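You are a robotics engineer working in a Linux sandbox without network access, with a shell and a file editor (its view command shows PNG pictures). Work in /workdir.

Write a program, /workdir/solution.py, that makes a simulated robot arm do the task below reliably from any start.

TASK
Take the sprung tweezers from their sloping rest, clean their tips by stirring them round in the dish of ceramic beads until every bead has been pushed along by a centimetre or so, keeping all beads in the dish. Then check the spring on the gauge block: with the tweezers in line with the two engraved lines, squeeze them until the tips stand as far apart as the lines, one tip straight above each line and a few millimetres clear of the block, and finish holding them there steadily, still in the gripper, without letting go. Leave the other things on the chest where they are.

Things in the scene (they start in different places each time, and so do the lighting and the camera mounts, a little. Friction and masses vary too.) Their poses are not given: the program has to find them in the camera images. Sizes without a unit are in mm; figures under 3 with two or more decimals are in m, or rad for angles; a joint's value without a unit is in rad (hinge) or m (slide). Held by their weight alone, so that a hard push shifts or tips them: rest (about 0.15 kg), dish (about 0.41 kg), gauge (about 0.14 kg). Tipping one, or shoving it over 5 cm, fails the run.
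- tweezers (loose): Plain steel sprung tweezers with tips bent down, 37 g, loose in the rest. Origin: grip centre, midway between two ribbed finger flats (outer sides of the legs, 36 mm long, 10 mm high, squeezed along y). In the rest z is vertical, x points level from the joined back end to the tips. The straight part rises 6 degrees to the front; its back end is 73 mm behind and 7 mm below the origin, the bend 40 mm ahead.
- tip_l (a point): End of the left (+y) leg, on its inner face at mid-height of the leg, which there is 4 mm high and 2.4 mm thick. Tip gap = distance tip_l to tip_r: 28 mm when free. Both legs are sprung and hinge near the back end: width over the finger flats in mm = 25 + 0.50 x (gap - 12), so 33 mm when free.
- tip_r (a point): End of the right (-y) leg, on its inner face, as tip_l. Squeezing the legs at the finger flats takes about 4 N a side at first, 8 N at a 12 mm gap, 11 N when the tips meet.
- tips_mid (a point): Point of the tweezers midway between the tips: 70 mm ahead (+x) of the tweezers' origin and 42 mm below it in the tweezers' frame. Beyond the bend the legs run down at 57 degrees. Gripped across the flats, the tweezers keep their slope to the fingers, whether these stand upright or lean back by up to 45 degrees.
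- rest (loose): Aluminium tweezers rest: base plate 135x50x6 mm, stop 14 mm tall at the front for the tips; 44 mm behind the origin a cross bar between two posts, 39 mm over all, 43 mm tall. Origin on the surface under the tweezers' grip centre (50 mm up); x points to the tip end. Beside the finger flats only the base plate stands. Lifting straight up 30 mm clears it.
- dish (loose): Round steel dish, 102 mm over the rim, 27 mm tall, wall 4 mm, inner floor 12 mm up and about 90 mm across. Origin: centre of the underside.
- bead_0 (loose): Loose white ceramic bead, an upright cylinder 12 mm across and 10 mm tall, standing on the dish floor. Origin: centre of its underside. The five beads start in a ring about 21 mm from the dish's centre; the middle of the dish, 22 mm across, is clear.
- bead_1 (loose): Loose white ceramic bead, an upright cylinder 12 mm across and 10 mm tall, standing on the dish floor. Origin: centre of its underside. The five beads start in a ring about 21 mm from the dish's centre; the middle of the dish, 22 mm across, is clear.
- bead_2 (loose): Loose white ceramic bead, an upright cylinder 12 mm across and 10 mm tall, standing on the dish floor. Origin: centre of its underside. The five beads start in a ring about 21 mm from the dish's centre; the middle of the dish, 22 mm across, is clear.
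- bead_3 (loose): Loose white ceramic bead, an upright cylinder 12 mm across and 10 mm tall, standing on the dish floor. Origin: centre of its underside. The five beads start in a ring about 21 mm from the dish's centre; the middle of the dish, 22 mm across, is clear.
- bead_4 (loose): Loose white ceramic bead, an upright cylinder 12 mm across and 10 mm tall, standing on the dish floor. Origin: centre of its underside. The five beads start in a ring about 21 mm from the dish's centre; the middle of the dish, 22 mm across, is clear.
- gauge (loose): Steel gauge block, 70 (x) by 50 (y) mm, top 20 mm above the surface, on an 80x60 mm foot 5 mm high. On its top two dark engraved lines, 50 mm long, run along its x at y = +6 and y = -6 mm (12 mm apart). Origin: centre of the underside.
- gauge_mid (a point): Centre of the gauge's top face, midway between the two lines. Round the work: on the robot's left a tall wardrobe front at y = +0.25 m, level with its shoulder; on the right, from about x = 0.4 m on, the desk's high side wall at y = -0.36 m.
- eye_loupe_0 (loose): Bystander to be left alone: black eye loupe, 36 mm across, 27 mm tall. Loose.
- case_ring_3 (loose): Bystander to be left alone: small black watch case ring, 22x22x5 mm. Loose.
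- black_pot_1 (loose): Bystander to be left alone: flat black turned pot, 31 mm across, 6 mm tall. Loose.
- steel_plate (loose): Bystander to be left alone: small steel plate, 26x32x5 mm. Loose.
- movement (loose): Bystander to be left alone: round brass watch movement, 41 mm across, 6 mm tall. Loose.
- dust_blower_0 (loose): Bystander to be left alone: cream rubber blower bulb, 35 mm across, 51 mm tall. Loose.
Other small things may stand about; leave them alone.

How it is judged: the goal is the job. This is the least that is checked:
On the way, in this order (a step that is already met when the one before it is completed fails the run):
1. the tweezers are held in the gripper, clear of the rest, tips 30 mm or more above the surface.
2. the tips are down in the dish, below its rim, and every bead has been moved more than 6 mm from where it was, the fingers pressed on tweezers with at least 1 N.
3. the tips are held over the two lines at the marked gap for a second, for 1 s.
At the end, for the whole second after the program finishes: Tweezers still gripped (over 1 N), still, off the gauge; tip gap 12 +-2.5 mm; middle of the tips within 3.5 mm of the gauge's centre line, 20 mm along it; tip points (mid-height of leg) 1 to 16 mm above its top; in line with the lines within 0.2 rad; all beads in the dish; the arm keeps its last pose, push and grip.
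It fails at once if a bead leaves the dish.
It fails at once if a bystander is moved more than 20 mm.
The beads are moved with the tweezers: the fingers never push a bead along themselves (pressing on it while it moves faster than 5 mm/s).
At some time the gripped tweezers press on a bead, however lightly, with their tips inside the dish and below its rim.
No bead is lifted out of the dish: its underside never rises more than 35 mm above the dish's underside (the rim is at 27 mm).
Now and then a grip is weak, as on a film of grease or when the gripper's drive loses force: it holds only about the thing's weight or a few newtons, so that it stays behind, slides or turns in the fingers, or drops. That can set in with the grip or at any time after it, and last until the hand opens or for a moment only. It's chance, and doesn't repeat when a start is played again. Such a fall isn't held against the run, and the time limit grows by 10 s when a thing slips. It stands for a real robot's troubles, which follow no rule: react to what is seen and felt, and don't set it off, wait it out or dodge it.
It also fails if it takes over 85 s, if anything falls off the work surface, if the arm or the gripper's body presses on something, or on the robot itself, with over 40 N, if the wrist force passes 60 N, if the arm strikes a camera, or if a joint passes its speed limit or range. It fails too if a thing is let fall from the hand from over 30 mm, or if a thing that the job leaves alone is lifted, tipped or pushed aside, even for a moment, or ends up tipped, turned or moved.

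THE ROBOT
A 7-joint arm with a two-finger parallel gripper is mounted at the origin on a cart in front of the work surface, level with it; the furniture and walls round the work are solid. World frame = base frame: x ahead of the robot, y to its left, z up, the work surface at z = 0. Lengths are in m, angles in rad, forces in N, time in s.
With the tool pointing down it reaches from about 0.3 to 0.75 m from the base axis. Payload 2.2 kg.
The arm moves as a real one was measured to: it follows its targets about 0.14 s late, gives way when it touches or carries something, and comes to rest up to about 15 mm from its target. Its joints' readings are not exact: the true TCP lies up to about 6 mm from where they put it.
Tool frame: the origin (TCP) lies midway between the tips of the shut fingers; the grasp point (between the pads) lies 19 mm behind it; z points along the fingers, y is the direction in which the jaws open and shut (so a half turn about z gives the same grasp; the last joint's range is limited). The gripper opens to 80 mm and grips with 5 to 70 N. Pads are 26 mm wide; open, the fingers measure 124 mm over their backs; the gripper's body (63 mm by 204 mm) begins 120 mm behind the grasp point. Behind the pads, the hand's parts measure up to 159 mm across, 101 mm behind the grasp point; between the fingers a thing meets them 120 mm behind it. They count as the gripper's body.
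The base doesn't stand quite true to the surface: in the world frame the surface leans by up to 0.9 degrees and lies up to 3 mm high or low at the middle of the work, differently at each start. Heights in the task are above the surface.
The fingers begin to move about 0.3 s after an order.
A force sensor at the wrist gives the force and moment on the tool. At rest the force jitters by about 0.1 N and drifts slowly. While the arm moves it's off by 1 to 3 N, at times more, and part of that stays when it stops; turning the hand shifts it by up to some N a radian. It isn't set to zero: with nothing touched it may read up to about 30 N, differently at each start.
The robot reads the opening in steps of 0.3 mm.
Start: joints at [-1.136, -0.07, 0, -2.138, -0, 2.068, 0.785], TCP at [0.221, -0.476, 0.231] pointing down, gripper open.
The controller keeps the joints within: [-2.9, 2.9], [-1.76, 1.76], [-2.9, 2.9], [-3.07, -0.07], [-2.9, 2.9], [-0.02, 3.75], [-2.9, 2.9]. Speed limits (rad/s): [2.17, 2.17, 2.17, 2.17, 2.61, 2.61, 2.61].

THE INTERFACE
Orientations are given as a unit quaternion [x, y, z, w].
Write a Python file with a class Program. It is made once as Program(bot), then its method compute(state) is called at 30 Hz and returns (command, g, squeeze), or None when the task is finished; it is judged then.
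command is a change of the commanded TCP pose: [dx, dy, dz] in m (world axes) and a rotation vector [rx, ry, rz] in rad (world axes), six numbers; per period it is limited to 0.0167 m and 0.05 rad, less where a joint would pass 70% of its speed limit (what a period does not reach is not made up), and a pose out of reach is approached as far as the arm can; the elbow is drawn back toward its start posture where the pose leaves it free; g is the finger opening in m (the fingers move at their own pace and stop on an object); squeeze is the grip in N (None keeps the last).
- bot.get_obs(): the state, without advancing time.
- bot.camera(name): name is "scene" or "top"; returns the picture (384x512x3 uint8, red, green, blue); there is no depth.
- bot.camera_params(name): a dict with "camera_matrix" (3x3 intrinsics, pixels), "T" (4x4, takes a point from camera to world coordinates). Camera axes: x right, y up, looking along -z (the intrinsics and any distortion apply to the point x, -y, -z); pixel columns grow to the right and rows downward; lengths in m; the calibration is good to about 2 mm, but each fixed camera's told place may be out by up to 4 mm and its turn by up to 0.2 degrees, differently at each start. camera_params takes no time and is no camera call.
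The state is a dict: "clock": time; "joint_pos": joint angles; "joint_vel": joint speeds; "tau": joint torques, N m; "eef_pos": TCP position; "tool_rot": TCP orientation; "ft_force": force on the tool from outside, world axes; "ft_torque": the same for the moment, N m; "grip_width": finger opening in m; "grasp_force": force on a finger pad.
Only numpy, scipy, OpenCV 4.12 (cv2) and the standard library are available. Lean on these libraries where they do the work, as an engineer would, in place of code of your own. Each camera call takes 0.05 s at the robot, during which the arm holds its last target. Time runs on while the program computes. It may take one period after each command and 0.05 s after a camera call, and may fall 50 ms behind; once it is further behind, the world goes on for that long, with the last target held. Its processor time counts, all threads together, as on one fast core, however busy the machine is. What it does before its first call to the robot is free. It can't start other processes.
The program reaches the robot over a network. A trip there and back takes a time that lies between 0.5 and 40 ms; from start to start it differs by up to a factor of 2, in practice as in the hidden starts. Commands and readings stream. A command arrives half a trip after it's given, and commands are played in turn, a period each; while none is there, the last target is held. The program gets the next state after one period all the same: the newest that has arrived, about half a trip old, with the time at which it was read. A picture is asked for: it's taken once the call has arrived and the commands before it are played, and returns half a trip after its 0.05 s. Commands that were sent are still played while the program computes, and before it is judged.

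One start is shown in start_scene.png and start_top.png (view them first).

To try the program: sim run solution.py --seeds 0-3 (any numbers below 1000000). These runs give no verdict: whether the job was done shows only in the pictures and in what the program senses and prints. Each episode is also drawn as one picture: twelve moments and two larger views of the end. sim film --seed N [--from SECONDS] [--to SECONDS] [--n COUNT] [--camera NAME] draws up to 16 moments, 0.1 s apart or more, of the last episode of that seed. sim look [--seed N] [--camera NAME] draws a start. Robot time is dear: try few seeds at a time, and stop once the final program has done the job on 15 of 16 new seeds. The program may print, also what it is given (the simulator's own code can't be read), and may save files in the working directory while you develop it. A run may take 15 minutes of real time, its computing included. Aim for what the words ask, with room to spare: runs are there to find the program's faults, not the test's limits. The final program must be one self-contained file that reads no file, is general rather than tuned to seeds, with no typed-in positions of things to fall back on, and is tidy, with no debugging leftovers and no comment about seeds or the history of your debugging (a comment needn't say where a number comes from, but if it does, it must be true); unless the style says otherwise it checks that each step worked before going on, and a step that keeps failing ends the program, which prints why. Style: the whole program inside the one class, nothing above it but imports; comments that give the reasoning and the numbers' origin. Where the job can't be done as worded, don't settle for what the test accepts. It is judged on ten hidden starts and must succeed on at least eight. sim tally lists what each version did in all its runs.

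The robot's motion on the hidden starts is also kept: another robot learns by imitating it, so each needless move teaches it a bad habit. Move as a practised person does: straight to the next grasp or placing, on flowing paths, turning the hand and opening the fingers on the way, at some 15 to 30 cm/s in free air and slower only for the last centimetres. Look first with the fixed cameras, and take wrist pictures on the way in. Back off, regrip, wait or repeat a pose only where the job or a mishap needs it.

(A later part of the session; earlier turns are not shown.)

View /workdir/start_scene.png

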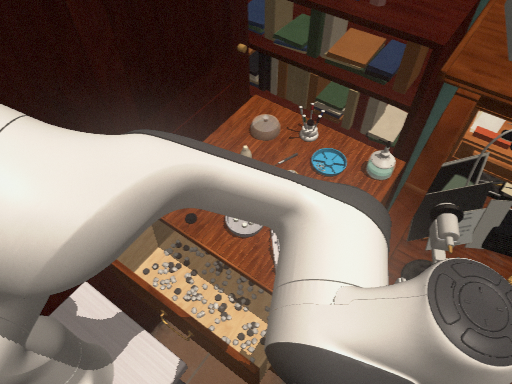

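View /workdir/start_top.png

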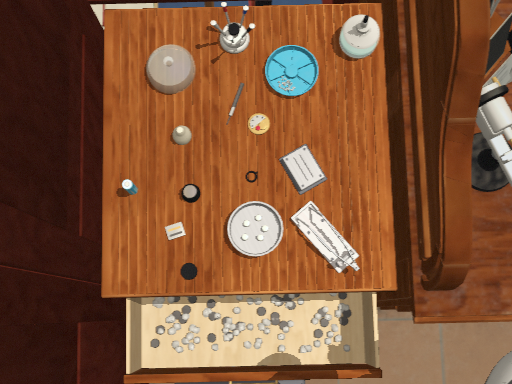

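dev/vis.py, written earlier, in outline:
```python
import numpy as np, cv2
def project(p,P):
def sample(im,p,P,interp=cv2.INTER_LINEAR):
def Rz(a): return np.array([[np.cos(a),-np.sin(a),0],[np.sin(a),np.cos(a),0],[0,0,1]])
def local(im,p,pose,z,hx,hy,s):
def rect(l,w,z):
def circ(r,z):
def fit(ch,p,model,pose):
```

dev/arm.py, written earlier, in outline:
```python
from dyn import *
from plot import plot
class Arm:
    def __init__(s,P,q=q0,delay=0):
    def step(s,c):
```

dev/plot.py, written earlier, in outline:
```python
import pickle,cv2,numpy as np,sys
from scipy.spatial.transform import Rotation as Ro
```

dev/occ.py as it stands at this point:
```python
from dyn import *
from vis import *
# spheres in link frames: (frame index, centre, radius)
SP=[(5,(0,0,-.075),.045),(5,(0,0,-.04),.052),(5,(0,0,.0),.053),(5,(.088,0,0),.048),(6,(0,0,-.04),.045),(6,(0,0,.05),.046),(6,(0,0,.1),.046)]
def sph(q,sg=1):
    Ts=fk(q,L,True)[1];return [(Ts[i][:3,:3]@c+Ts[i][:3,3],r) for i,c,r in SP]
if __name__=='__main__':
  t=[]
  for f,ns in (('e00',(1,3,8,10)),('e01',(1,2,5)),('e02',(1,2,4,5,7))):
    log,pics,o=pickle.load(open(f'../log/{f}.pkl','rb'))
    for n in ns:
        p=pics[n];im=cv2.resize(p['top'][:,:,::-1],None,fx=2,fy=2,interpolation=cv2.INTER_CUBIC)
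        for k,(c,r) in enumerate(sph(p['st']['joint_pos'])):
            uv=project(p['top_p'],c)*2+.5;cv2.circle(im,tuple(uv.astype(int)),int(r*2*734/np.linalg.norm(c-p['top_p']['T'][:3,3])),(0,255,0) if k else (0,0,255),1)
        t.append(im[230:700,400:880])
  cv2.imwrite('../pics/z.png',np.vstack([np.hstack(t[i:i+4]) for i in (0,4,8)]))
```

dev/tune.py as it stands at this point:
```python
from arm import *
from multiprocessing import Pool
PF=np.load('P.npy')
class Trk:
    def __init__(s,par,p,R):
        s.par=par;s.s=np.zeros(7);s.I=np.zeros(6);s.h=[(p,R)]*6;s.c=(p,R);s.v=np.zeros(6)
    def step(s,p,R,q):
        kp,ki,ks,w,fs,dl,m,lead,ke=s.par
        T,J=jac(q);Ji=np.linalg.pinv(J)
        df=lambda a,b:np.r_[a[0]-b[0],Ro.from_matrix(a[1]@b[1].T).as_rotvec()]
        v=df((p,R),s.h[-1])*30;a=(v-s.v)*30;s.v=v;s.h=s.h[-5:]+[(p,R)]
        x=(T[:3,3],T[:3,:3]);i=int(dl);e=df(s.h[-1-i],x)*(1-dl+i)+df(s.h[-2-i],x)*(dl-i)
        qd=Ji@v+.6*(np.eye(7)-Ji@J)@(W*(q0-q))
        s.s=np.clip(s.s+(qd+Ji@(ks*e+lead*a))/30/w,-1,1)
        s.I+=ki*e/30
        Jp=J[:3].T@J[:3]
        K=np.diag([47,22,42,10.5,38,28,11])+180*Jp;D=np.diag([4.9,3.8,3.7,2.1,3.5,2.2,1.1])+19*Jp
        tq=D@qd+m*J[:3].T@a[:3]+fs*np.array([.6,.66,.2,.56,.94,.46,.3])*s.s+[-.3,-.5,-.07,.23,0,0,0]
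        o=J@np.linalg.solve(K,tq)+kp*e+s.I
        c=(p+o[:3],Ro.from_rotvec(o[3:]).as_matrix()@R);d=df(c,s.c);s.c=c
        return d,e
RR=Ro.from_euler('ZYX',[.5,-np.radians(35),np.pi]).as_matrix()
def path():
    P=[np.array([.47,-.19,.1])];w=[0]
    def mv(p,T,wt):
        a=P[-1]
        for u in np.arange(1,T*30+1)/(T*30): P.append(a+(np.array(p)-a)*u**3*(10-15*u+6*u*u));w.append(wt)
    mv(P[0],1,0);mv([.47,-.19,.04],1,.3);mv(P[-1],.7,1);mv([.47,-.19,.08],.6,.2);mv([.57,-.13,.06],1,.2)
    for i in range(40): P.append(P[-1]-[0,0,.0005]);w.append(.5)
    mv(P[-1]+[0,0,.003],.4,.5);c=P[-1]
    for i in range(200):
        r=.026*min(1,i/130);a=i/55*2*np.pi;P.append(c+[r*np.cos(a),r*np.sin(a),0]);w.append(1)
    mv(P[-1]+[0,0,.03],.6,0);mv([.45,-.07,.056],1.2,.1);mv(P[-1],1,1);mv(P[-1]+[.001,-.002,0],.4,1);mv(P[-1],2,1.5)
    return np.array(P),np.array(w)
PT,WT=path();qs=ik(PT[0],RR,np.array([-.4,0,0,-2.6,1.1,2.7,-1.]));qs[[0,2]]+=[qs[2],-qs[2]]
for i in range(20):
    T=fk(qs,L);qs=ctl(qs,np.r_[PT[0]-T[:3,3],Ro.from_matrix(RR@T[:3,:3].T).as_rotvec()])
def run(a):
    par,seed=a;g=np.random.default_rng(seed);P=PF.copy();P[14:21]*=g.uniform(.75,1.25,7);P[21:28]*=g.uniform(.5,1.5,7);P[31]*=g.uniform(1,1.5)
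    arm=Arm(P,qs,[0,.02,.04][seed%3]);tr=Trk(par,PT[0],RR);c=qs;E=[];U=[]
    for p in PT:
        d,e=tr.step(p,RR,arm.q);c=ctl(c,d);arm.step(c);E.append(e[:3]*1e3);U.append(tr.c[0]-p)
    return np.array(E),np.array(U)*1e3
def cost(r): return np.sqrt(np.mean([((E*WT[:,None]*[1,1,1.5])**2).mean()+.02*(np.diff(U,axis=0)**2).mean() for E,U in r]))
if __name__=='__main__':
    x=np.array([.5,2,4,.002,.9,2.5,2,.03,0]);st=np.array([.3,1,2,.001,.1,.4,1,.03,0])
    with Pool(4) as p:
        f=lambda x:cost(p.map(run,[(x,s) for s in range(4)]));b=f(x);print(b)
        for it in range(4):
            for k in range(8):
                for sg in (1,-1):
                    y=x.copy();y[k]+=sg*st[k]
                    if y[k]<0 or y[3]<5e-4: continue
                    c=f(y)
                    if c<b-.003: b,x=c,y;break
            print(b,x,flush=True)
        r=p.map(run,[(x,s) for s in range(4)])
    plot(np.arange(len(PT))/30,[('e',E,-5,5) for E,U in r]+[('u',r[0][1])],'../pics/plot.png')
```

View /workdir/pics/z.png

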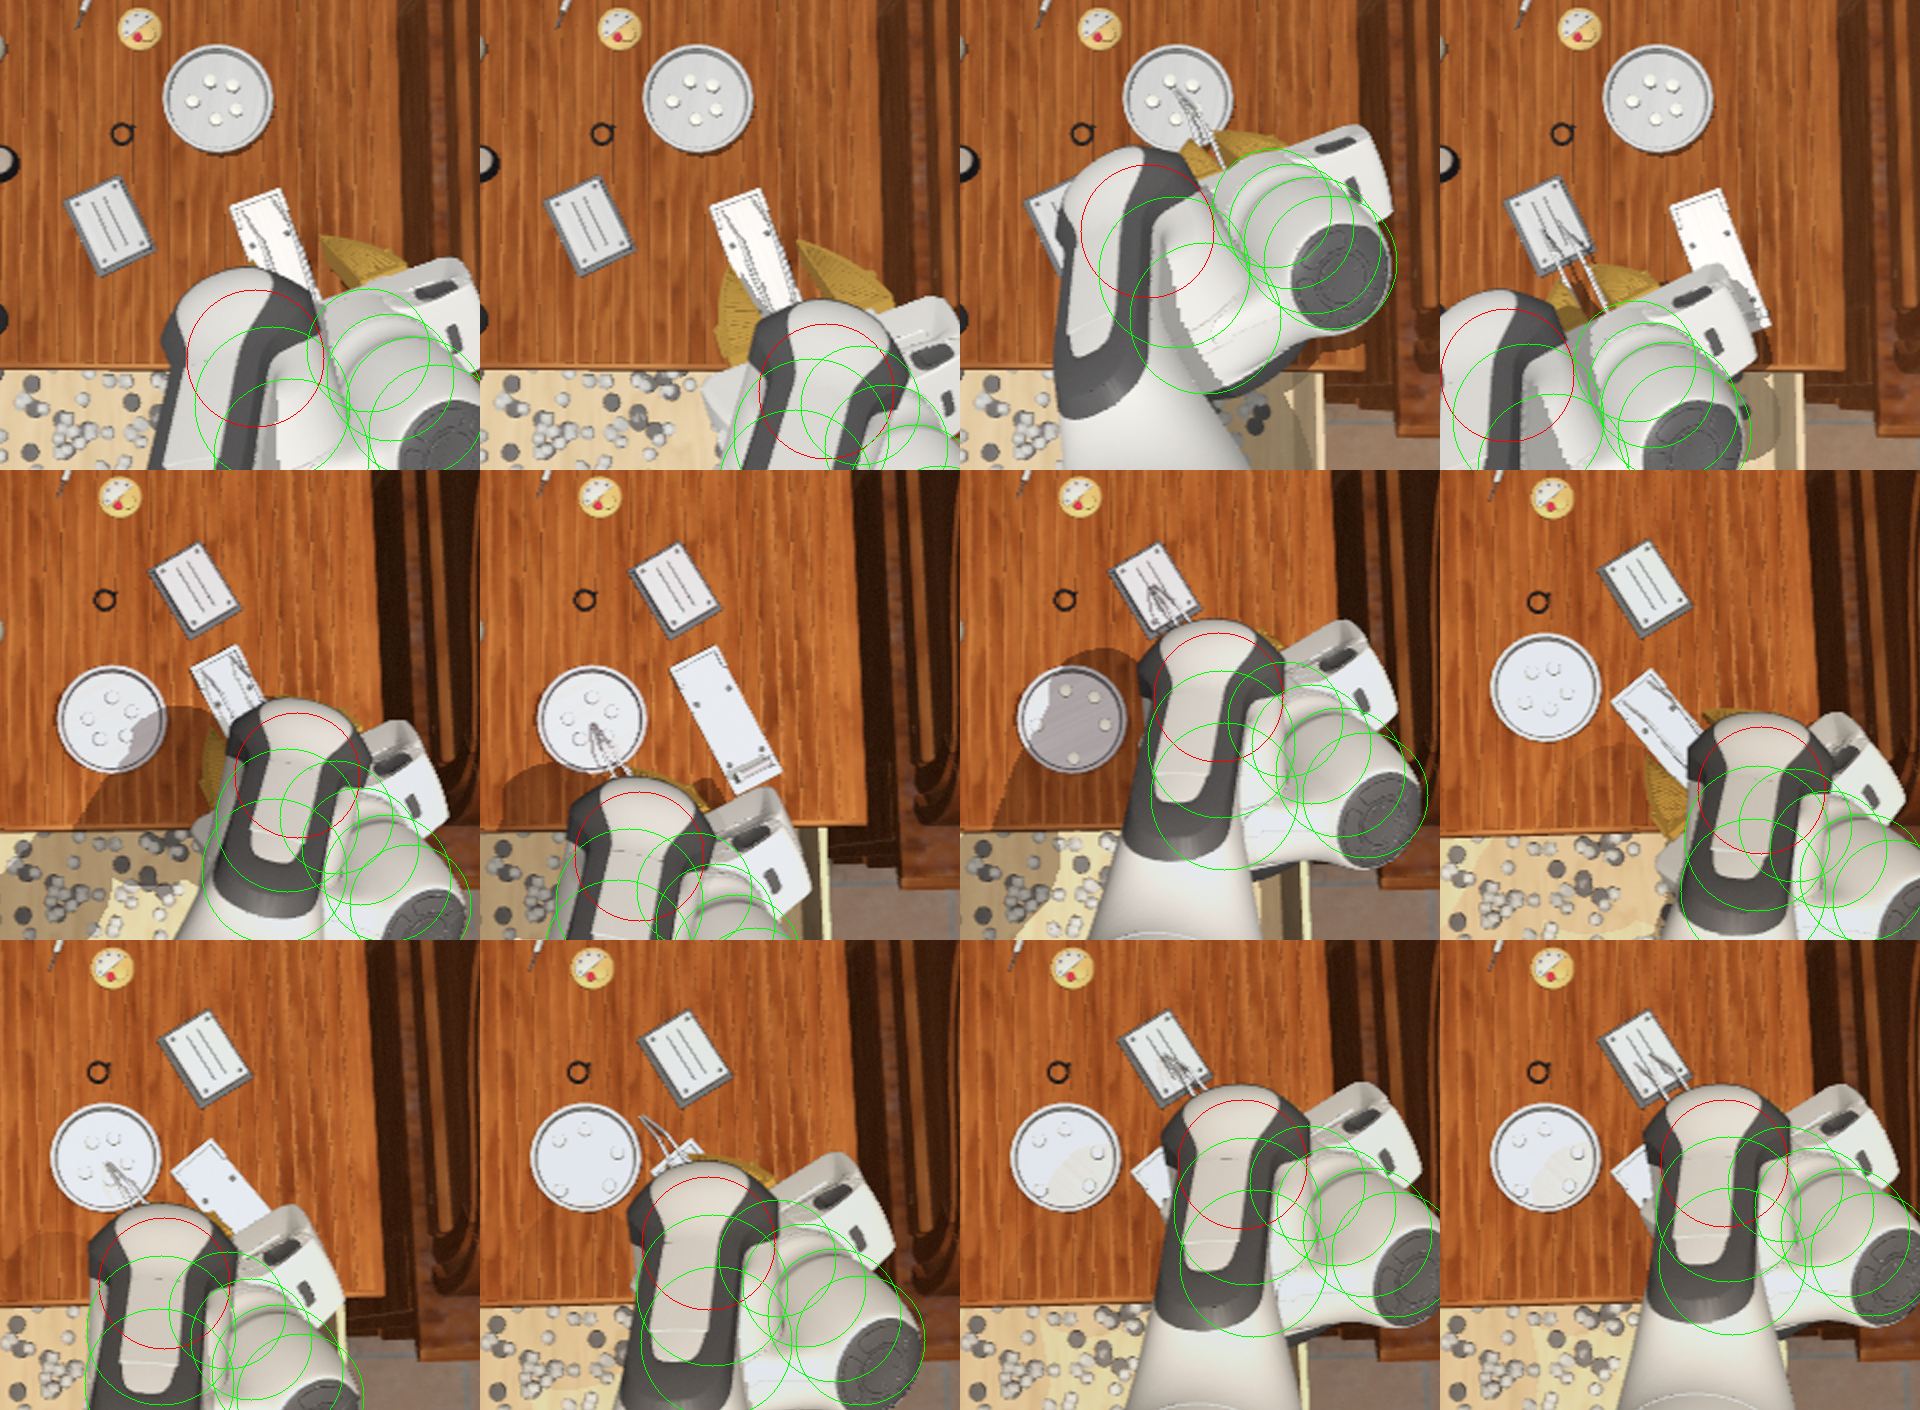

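```bash
cd /workdir/dev; cat > occ2.py <<'E'
from occ import *
import occ
occ.SP[0]=(5,(0,0,-.082),.051)
cam=np.array([.36,-.05,1.37])
def vis(P,S):
    d=(cam-P)/np.linalg.norm(cam-P);return min(np.linalg.norm(np.cross(c-P,d))-r for c,r in S)
for name,tip,yaw in (('rest',(.53,-.16),.37),('rest',(.52,-.145),.7),('near',(.5,-.05),.45),('near',(.5,-.05),.7),('far',(.63,-.15),.2),('far',(.63,-.15),.45),('far',(.63,-.15),.72)):
    out=[]
    for lean in (10,14,18,22,26,30,35):
        R=Ro.from_euler('ZYX',[yaw,-np.radians(lean),np.pi]).as_matrix();O=np.r_[tip,.027]-Rz(yaw)@[.07,0,-.042];p=O+R[:,2]*.016
        q=np.array([-.35,.1,0,-2.5,lean/28,2.6,-lean/28]);
        for i in range(60):
            T=fk(q,L);q=ctl(q,np.r_[p-T[:3,3],Ro.from_matrix(R@T[:3,:3].T).as_rotvec()])
        S=sph(q);n=0
        for x in np.arange(.07,-.03,-.002):
            if vis(O+Rz(yaw)@[x,.008,min(0,(.04-x)*1.4)],S)<0:break
            n+=2
        out.append((lean,n,round(vis(p+R[:,1]*.04,S)*1e3)))
    print(name,yaw,out)
E
python3 occ2.py
cat > loc.py <<'E'
from vis import *
import pickle
from scipy.spatial.transform import Rotation as Ro
def tw(p,lean):
    st=p['st2'] if 'st2' in p else p['st'];R=Ro.from_quat(st['tool_rot']).as_matrix()
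    return st['eef_pos']-R[:,2]*.016,R@Ro.from_euler('ZYX',[0,-lean,np.pi]).as_matrix().T
def view(p,O,R,s=.0002):
    X,Y=np.meshgrid(np.arange(-.03,.09,s),np.arange(.03,-.03,-s))
    Z=np.interp(X,[-.073,.04,.07,.09],[-.007,.004,-.042,-.042])
    return sample(p['top'],p['top_p'],np.stack([X,Y,Z],-1)@R.T+O,cv2.INTER_CUBIC)
if __name__=='__main__':
    t=[]
    for f in ('e01','e02'):
        log,pics,o=pickle.load(open(f'../log/{f}.pkl','rb'))
        for p in pics[2:]:
            v=view(p,*tw(p,o['lean']))[:,:,::-1].copy();cv2.line(v,(0,150),(600,150),(0,255,0));cv2.line(v,(500,0),(500,300),(0,255,0));t.append(cv2.putText(v,p['name'],(5,20),0,.7,(0,255,0),2))
    cv2.imwrite('../pics/z.png',np.vstack([np.hstack(t[i:i+3]) for i in range(0,12,3)]))
E
python3 loc.py
```

View /workdir/pics/z.png

```text
rest 0.37 [(10, 62, -16), (14, 78, -2), (18, 94, 12), (22, 56, 26), (26, 46, 13), (30, 58, 7), (35, 92, 18)]
rest 0.7 [(10, 74, -8), (14, 24, 7), (18, 20, 12), (22, 30, 2), (26, 46, 0), (30, 72, 9), (35, 100, 31)]
near 0.45 [(10, 50, -10), (14, 66, 2), (18, 82, 15), (22, 96, 28), (26, 66, 32), (30, 56, 17), (35, 82, 20)]
near 0.7 [(10, 56, -10), (14, 72, 3), (18, 88, 16), (22, 44, 26), (26, 42, 14), (30, 56, 10), (35, 90, 22)]
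far 0.2 [(10, 38, -35), (14, 54, -21), (18, 70, -7), (22, 86, 7), (26, 100, 21), (30, 56, 25), (35, 52, 4)]
far 0.45 [(10, 58, -30), (14, 72, -16), (18, 88, -1), (22, 58, 13), (26, 44, 17), (30, 46, 6), (35, 68, 7)]
far 0.72 [(10, 0, -19), (14, 0, -5), (18, 8, 8), (22, 20, -1), (26, 36, -5), (30, 58, -1), (35, 94, 17)]
```

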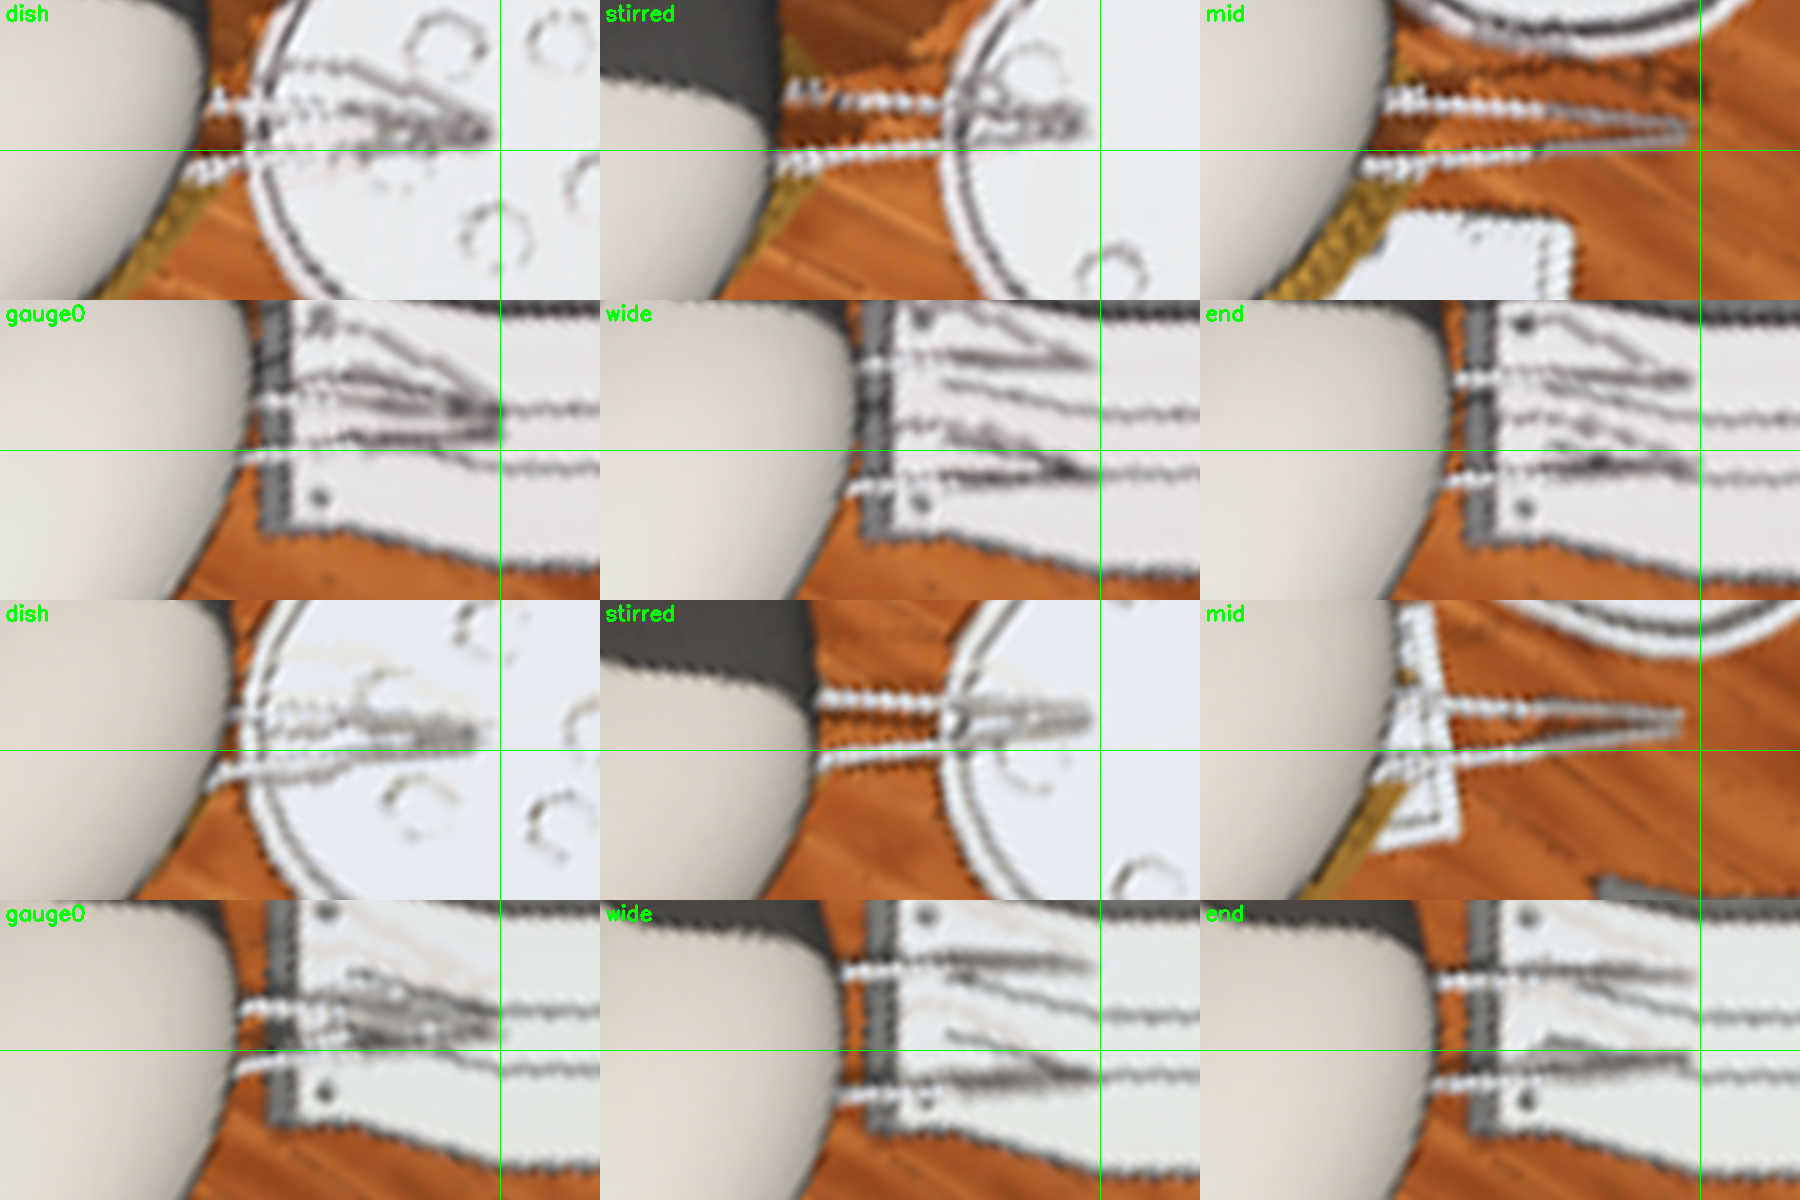

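```bash
cd /workdir/dev; cat > refit.py <<'E'
from arm import *
from multiprocessing import Pool
def load(f,t0,t1):
    log=pickle.load(open(f'../log/{f}.pkl','rb'))[0]
    A={k:np.array([l[k] for l in log]) for k in log[0]};t=A['clock'];Q=A['joint_pos'];Rk=A.get('Rcmd',A['Rref'])
    q=Q[0];C=[];cp=A['eef_pos'][0];cr=A['tool_rot'][0]
    for i in range(len(t)):
        q=ctl(q,np.r_[A['cmd'][i]-cp,(Ro.from_quat(Rk[i])*Ro.from_quat(cr).inv()).as_rotvec()]);C.append(q);cp=A['cmd'][i];cr=Rk[i]
    C=np.array(C);tc=np.r_[t[1:],t[-1]+1/30];tt=np.arange(t0,min(t1,t[-1]),1/30)
    ip=lambda t,X:np.stack([np.interp(tt,t,X[:,k]) for k in range(7)],1)
    Qu=ip(t,Q);return tt,ip(tc,C),Qu,np.array([jac(q)[1] for q in Qu])
PF=np.load('P.npy');PF[34:]=0
sc=np.r_[P0[:14]*.25,[.3]*14,100,10,4,.3,.02,.1]
D=[load('e01',0,40),load('e02',0,40)]
def res(a):
    x,k=a;tt,Cu,Qu,J=D[k]
    P=PF[:34]+x*sc;a=Arm(P);S=np.array([a.step(c) for c in Cu])
    return np.r_[(np.einsum('nij,nj->ni',J,S-Qu)*[1e3,1e3,1e3,200,200,200]).ravel(),x*8]
if __name__=='__main__':
  with Pool(4) as p:
    for k in range(2):
        x=np.zeros(34)
        for it in range(4):
            r=res((x,k));print(r[:-34].reshape(-1,6).std(0),flush=True)
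            Jx=(np.array(p.map(res,[(x+.03*e,k) for e in np.eye(34)]))-r).T/.03
            x-=np.linalg.solve(Jx.T@Jx+30*np.eye(34),Jx.T@r)
        P=PF[:34]+x*sc;print(P[:28].reshape(4,7),P[28:]);np.save(f'P{k}.npy',P)
E
OMP_NUM_THREADS=1 python3 refit.py
cat > inh.py <<'E'
from loc import *
from occ import sph,SP
SP[0]=(5,(0,0,-.082),.051)
S=.0005
def legs(X,Y,gap):
    c=np.interp(X,[-.073,-.063,-.03,-.018,.018,.025,.04,.07],[.0022,.0028,.009,.0105,.0105,.0096,.0086,.0072])+(gap-.012)/2*(X+.07)/.14
    w=np.interp(X,[-.073,-.063,-.02,-.018,.018,.02,.07],[.0023,.0014,.0014,.002,.002,.0013,.0012])
    return (np.clip((w-np.abs(np.abs(Y)-c))/S+.5,0,1)*(X<.0715)).astype('f')
def est(p,bg,O,R,gap,rx=.012,ry=.012):
    X,Y=np.meshgrid(np.arange(.018-rx,.076+rx,S),np.arange(-.016-ry,.016+ry+1e-9,S))
    Z=np.interp(X,[-.073,.04,.07],[-.007,.004,-.042]);P=np.stack([X,Y,Z],-1)@R.T+O
    I=p['top'][:,:,2].astype('f');B=bg[:,:,2].astype('f')
    gain=cv2.medianBlur(np.clip(100*(I+5)/(B+5),0,255).astype('u1'),9).astype('f')/100
    B=B*np.minimum(gain,1.1)
    I=sample(I,p['top_p'],P);B=sample(B,p['top_p'],P)
    c,r=sph(p['st2']['joint_pos'])[0];d=p['top_p']['T'][:3,3]-P;d/=np.linalg.norm(d,axis=-1,keepdims=True)
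    m=(np.linalg.norm(np.cross(c-P,d),axis=-1)>r+.003).astype('f')
    nx,ny=round(rx/S),round(ry/S);x,y=X[ny:-ny,nx:-nx],Y[ny:-ny,nx:-nx]
    a=cv2.GaussianBlur(legs(x,y,gap),(0,0),.0009/S)
    cor=lambda A,t:cv2.matchTemplate(A*m,t,cv2.TM_CCORR)
    D=I-B;tot=0;cs=[]
    for part,lo in ((x<.04,130),(x>=.04,60)):
        t=(a*part).astype('f')
        aD,aDB,a2,a2B,a2BB=cor(D,t),cor(D*B,t),cor(m,t*t)+1e-3,cor(B,t*t),cor(B*B,t*t)
        c=np.clip((aD+a2B)/a2,lo,255)
        tot=tot+2*(c*aD-aDB)-(c*c*a2-2*c*a2B+a2BB);cs.append(c)
    j,i=np.unravel_index(tot.argmax(),tot.shape)
    return (i-nx)*S,(j-ny)*S,tot.max(),cs[0][j,i],cs[1][j,i],tot
if __name__=='__main__':
    for f in ('e01','e02'):
        log,pics,o=pickle.load(open(f'../log/{f}.pkl','rb'))
        for p in pics[2:]:
            w=p['st2']['grip_width'];gs=[0] if w<.02 else np.arange(.008,.024,.0005)
            r=max(((est(p,pics[0]['top'],*tw(p,o['lean']),g)[:5]+(g,)) for g in gs),key=lambda r:r[2])
            print(p['name'],'dx %.1f dy %.1f score %.0f c %.0f %.0f gap %.1f w %.1f'%(r[0]*1e3,r[1]*1e3,r[2]/1e3,r[3],r[4],r[5]*1e3,w*1e3),(p['st2']['eef_pos']-p['st']['eef_pos'])*1e3,p['st2']['clock']-p['st']['clock'])
        b,_=find(pics[2]['top'],pics[2]['top_p']);print(b['rest'][0][0]-o['rest'])
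E
python3 inh.py
cat > bead.py <<'E'
from loc import *
import glob
def beads(im,p,c):
    s=.0005;X,Y=np.meshgrid(np.arange(-100,101)*s,np.arange(-100,101)*s,indexing='ij')
    I=np.log(sample(im.astype('f').mean(2),p,np.stack([X+c[0],Y+c[1],X*0+.021],-1),cv2.INTER_CUBIC).clip(1))
    k=cv2.getStructuringElement(cv2.MORPH_ELLIPSE,(15,15))
    top=cv2.erode(I,k);E=cv2.erode(I,cv2.getStructuringElement(cv2.MORPH_ELLIPSE,(5,5)))
    ring=np.array([np.roll(E,(round(13*np.cos(a)),round(13*np.sin(a))),(0,1)) for a in np.arange(20)*np.pi/10])
    sc=cv2.GaussianBlur(np.clip(top-ring,-.05,.05).mean(0)/.05,(0,0),1.5)*(np.hypot(X,Y)<.0405);out=[];s0=sc.copy()
    for i in range(6):
        j=sc.argmax();out.append((X.flat[j],Y.flat[j],sc.flat[j]));sc[np.hypot(X-X.flat[j],Y-Y.flat[j])<.011]=-1
    return np.array(out),I,s0
if __name__=='__main__':
    T=[]
    for f in sorted(glob.glob('../data/p*.pkl')):
        d=pickle.load(open(f,'rb'));T.append((d['top'],d['top_p'],find(d['top'],d['top_p'])[0]['dish'][0][0]))
    for f in ('e01','e02'):
        log,pics,o=pickle.load(open(f'../log/{f}.pkl','rb'))
        T+=[(pics[k]['top'],pics[k]['top_p'],o['dish']) for k in (3,4,7)]
    t=[]
    for a in T:
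        b,I,sc=beads(*a);print(b[:,2].round(2),(np.hypot(b[:,0],b[:,1])*1e3).round());v=cv2.cvtColor(np.exp(I).clip(0,255).astype('u1'),8)
        for x,y,s in b: cv2.circle(v,(int(y*2000+100),int(x*2000+100)),2,(0,0,255) if s>.25 else (255,0,0),-1)
        t.append(cv2.resize(v,None,fx=1.5,fy=1.5))
    cv2.imwrite('../pics/z.png',np.vstack([np.hstack(t[i:i+6]) for i in (0,6,12)]))
E
python3 bead.py
```

View /workdir/pics/z.png

```text
[1.2347 1.5997 1.6515 1.0747 0.6296 1.0912]
[1.1001 1.2448 1.3258 0.8914 0.5446 0.806 ]
[1.0362 1.1761 1.297  0.8728 0.5842 0.6896]
[0.9961 1.1793 1.2978 0.8714 0.5957 0.6723]
[[44.7016 21.3554 38.995   9.839  37.548  25.0126  9.7555]
 [ 5.1612  3.4983  4.0378  1.8234  3.8034  2.4985  1.2196]
 [ 0.6487  0.7459  0.2942  0.3648  0.7815  0.3721  0.2196]
 [-0.303  -0.4072  0.0791  0.0987 -0.0341 -0.149   0.0143]] [94.1514  8.308   1.4077  0.3811  0.0612  0.0377]
[1.3487 1.7029 1.3871 1.0974 0.559  1.3168]
[1.0552 1.2697 1.3599 0.8713 0.5296 0.8263]
[1.0311 1.2354 1.319  0.8459 0.5976 0.728 ]
[1.0248 1.2332 1.3188 0.8386 0.606  0.7145]
[[45.282  22.1836 40.0194  8.5841 38.3984 25.8304  9.7896]
 [ 5.1096  3.6126  3.9652  1.6693  3.6657  2.5119  1.2082]
 [ 0.6735  0.7486  0.292   0.3673  0.8288  0.3983  0.2169]
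 [-0.2513 -0.491   0.0035  0.1575 -0.0313 -0.1316  0.0069]] [112.3327  10.1773   1.3557   0.4053   0.055    0.0308]
dish dx -5.0 dy 3.0 score 3453 c 213 145 gap 0.0 w 17.0 [-1.3012  0.5663 -0.1844] 0.15000000000000036
stirred dx -6.0 dy 5.0 score 9465 c 203 151 gap 0.0 w 17.0 [-0.149  -0.5898 -0.0319] 0.15830000000000055
mid dx -6.0 dy 3.5 score 12528 c 222 141 gap 0.0 w 17.0 [1.1585 2.2288 2.4179] 0.14999999999999858
gauge0 dx 0.5 dy 5.0 score 1802 c 194 128 gap 0.0 w 17.0 [-0.9995  0.1207 -1.0258] 0.14999999999999858
wide dx -2.0 dy 6.0 score 4016 c 187 114 gap 20.5 w 28.1 [0.4142 0.5571 0.9573] 0.14999999999999858
end dx -2.0 dy 5.5 score 3711 c 179 114 gap 14.5 w 25.0 [0.515  1.4713 0.0631] 0.15000000000000213
[-0.0005  0.0009 -0.0041]
dish dx -4.0 dy 2.5 score 1704 c 210 146 gap 0.0 w 17.0 [-0.7078  1.4867 -0.3489] 0.1333000000000002
stirred dx -3.0 dy 5.0 score 9379 c 233 155 gap 0.0 w 17.0 [-0.2038 -1.5084 -0.0769] 0.1416000000000004
mid dx -4.0 dy 4.0 score 10583 c 216 147 gap 0.0 w 17.0 [1.9179 1.1273 1.8885] 0.13339999999999996
gauge0 dx -1.5 dy 3.0 score 2944 c 211 145 gap 0.0 w 17.0 [-0.553   0.2071 -0.413 ] 0.13329999999999842
wide dx -3.0 dy 6.0 score 5783 c 130 96 gap 20.5 w 28.1 [0.2397 0.4647 0.7976] 0.14170000000000016
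end dx -3.0 dy 6.0 score 4465 c 130 106 gap 14.5 w 25.0 [0.8934 0.6909 0.1357] 0.13329999999999842
[-0.1369  0.2945 -0.6657]
[0.95 0.94 0.94 0.92 0.88 0.4 ] [20. 20. 24. 19. 19. 37.]
[0.98 0.97 0.97 0.96 0.95 0.35] [20. 20. 18. 21. 19. 38.]
[0.98 0.97 0.97 0.97 0.96 0.5 ] [25. 21. 23. 24. 20. 34.]
[0.93 0.9  0.86 0.81 0.77 0.42] [25. 21. 19. 20. 20. 37.]
[0.77 0.76 0.71 0.67 0.61 0.47] [22. 22. 24. 24. 22. 37.]
[0.57 0.55 0.53 0.4  0.38 0.37] [20. 19. 22.  7. 21. 16.]
[0.69 0.63 0.63 0.59 0.48 0.41] [21. 20. 20. 21. 23. 13.]
[0.9  0.9  0.88 0.88 0.86 0.4 ] [21. 22. 24. 18. 24. 38.]
[0.5  0.47 0.47 0.42 0.38 0.38] [20. 20. 23. 20. 24.  9.]
[0.98 0.97 0.97 0.97 0.97 0.42] [23. 22. 22. 19. 21. 38.]
[0.76 0.73 0.65 0.59 0.52 0.39] [22. 20. 20. 20. 22. 38.]
[0.96 0.92 0.92 0.9  0.89 0.57] [22. 17. 23. 19. 21. 24.]
[0.72 0.64 0.62 0.62 0.51 0.47] [36. 34. 31. 30. 38. 37.]
[0.94 0.62 0.59 0.47 0.46 0.46] [36. 30. 34. 37. 37. 37.]
[0.95 0.94 0.92 0.9  0.73 0.6 ] [29. 36. 30. 31. 34. 40.]
[0.63 0.49 0.47 0.47 0.47 0.46] [39. 38. 38. 37. 27. 30.]
[0.63 0.61 0.54 0.5  0.5  0.47] [39. 34. 39. 38. 39. 38.]
[0.68 0.63 0.58 0.5  0.49 0.48] [34. 39. 30. 38. 39. 38.]
```

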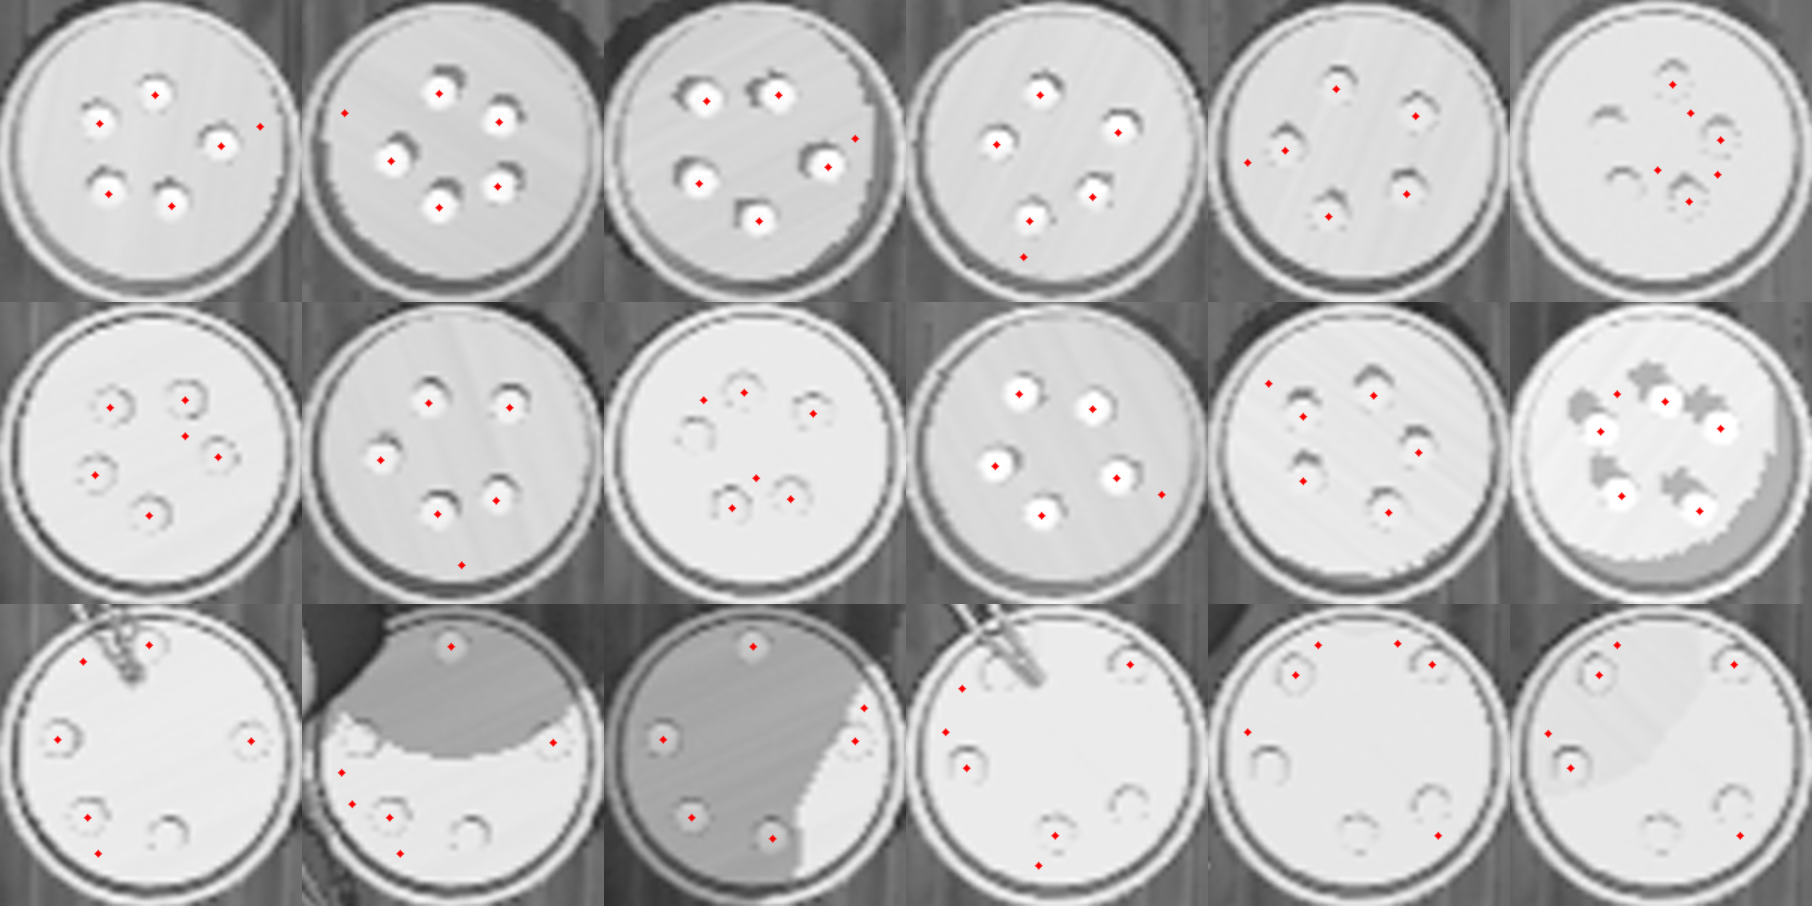

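```bash
cd /workdir/dev; python3 - <<'E'
s=open('bead.py').read()
a=s.index("    k=cv2.getS");b=s.index("    for i in range(6)")
s=s[:a]+'''    G=cv2.GaussianBlur(I,(0,0),1.2);gx,gy=np.gradient(G,s*1e3);sc=0
    for a in np.arange(24)*np.pi/12:
        c_,s_=np.cos(a),np.sin(a)
        e=np.clip((-(gx*c_+gy*s_)-1.5*np.abs(gy*c_-gx*s_))/.012,-1,1)
        sc=sc+np.roll(e,(-round(10*c_),-round(10*s_)),(0,1))/24
    sc=cv2.GaussianBlur(sc,(0,0),1.5)*(np.hypot(X,Y)<.0405);out=[];s0=sc.copy()
'''+s[b:]
s=s.replace("s>.25","s>.15")
open('bead.py','w').write(s)
E
python3 bead.py; python3 - <<'E'
import pickle,numpy as np
from plot import plot
rows=[]
for f,t0 in (('e01',15.8),('e01',26.7),('e02',7.5),('e02',18.4)):
    log=pickle.load(open(f'../log/{f}.pkl','rb'))[0]
    A={k:np.array([l[k] for l in log]) for k in log[0]};i=np.searchsorted(A['clock'],t0);s=slice(i-36,i+15)
    M=A['ft_torque'][s]@[.5,-.87,0]
    rows.append(('Fz,M/.17,errz',np.c_[A['ft_force'][s,2]-A['ft_force'][s,2][8:20].mean(),(M-M[8:20].mean())/.17,-A['err'][s,2]*1e3],-2,3))
plot(np.arange(51)/30,rows,'../pics/plot.png',W=900,H=180)
E
```

View /workdir/pics/z.png

View /workdir/pics/plot.png

```text
[0.86 0.84 0.78 0.78 0.64 0.13] [20. 19. 19. 24. 19. 38.]
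[0.91 0.9  0.89 0.88 0.85 0.15] [20. 18. 20. 21. 19. 39.]
[0.91 0.9  0.9  0.89 0.86 0.13] [23. 21. 25. 24. 20. 39.]
[0.78 0.76 0.67 0.52 0.5  0.14] [22. 25. 19. 20. 20. 38.]
[0.55 0.49 0.36 0.31 0.3  0.12] [22. 22. 22. 24. 24. 40.]
[0.16 0.13 0.12 0.11 0.11 0.1 ] [38. 38. 38. 39. 39. 38.]
[0.31 0.22 0.13 0.11 0.11 0.09] [21. 21. 20. 38. 39. 20.]
[0.79 0.77 0.73 0.73 0.57 0.11] [22. 21. 24. 18. 24. 39.]
[0.17 0.11 0.11 0.1  0.1  0.09] [20. 38. 38. 38. 38. 38.]
[0.92 0.92 0.91 0.9  0.9  0.13] [23. 22. 21. 21. 19. 32.]
[0.46 0.44 0.44 0.25 0.13 0.11] [22. 21. 20. 20. 22. 38.]
[0.74 0.7  0.66 0.63 0.59 0.17] [22. 23. 17. 19. 21. 38.]
[0.51 0.26 0.19 0.16 0.14 0.11] [36. 39. 30. 31. 33. 38.]
[0.83 0.18 0.18 0.11 0.1  0.1 ] [36. 30. 33. 39. 29. 31.]
[0.84 0.83 0.7  0.66 0.31 0.2 ] [29. 36. 30. 31. 33. 39.]
[0.22 0.19 0.12 0.12 0.11 0.1 ] [39. 30. 33. 33. 38. 38.]
[0.32 0.22 0.19 0.11 0.1  0.08] [34. 39. 30. 38. 38. 38.]
[0.39 0.34 0.23 0.09 0.09 0.09] [34. 30. 39. 10. 39. 38.]
```

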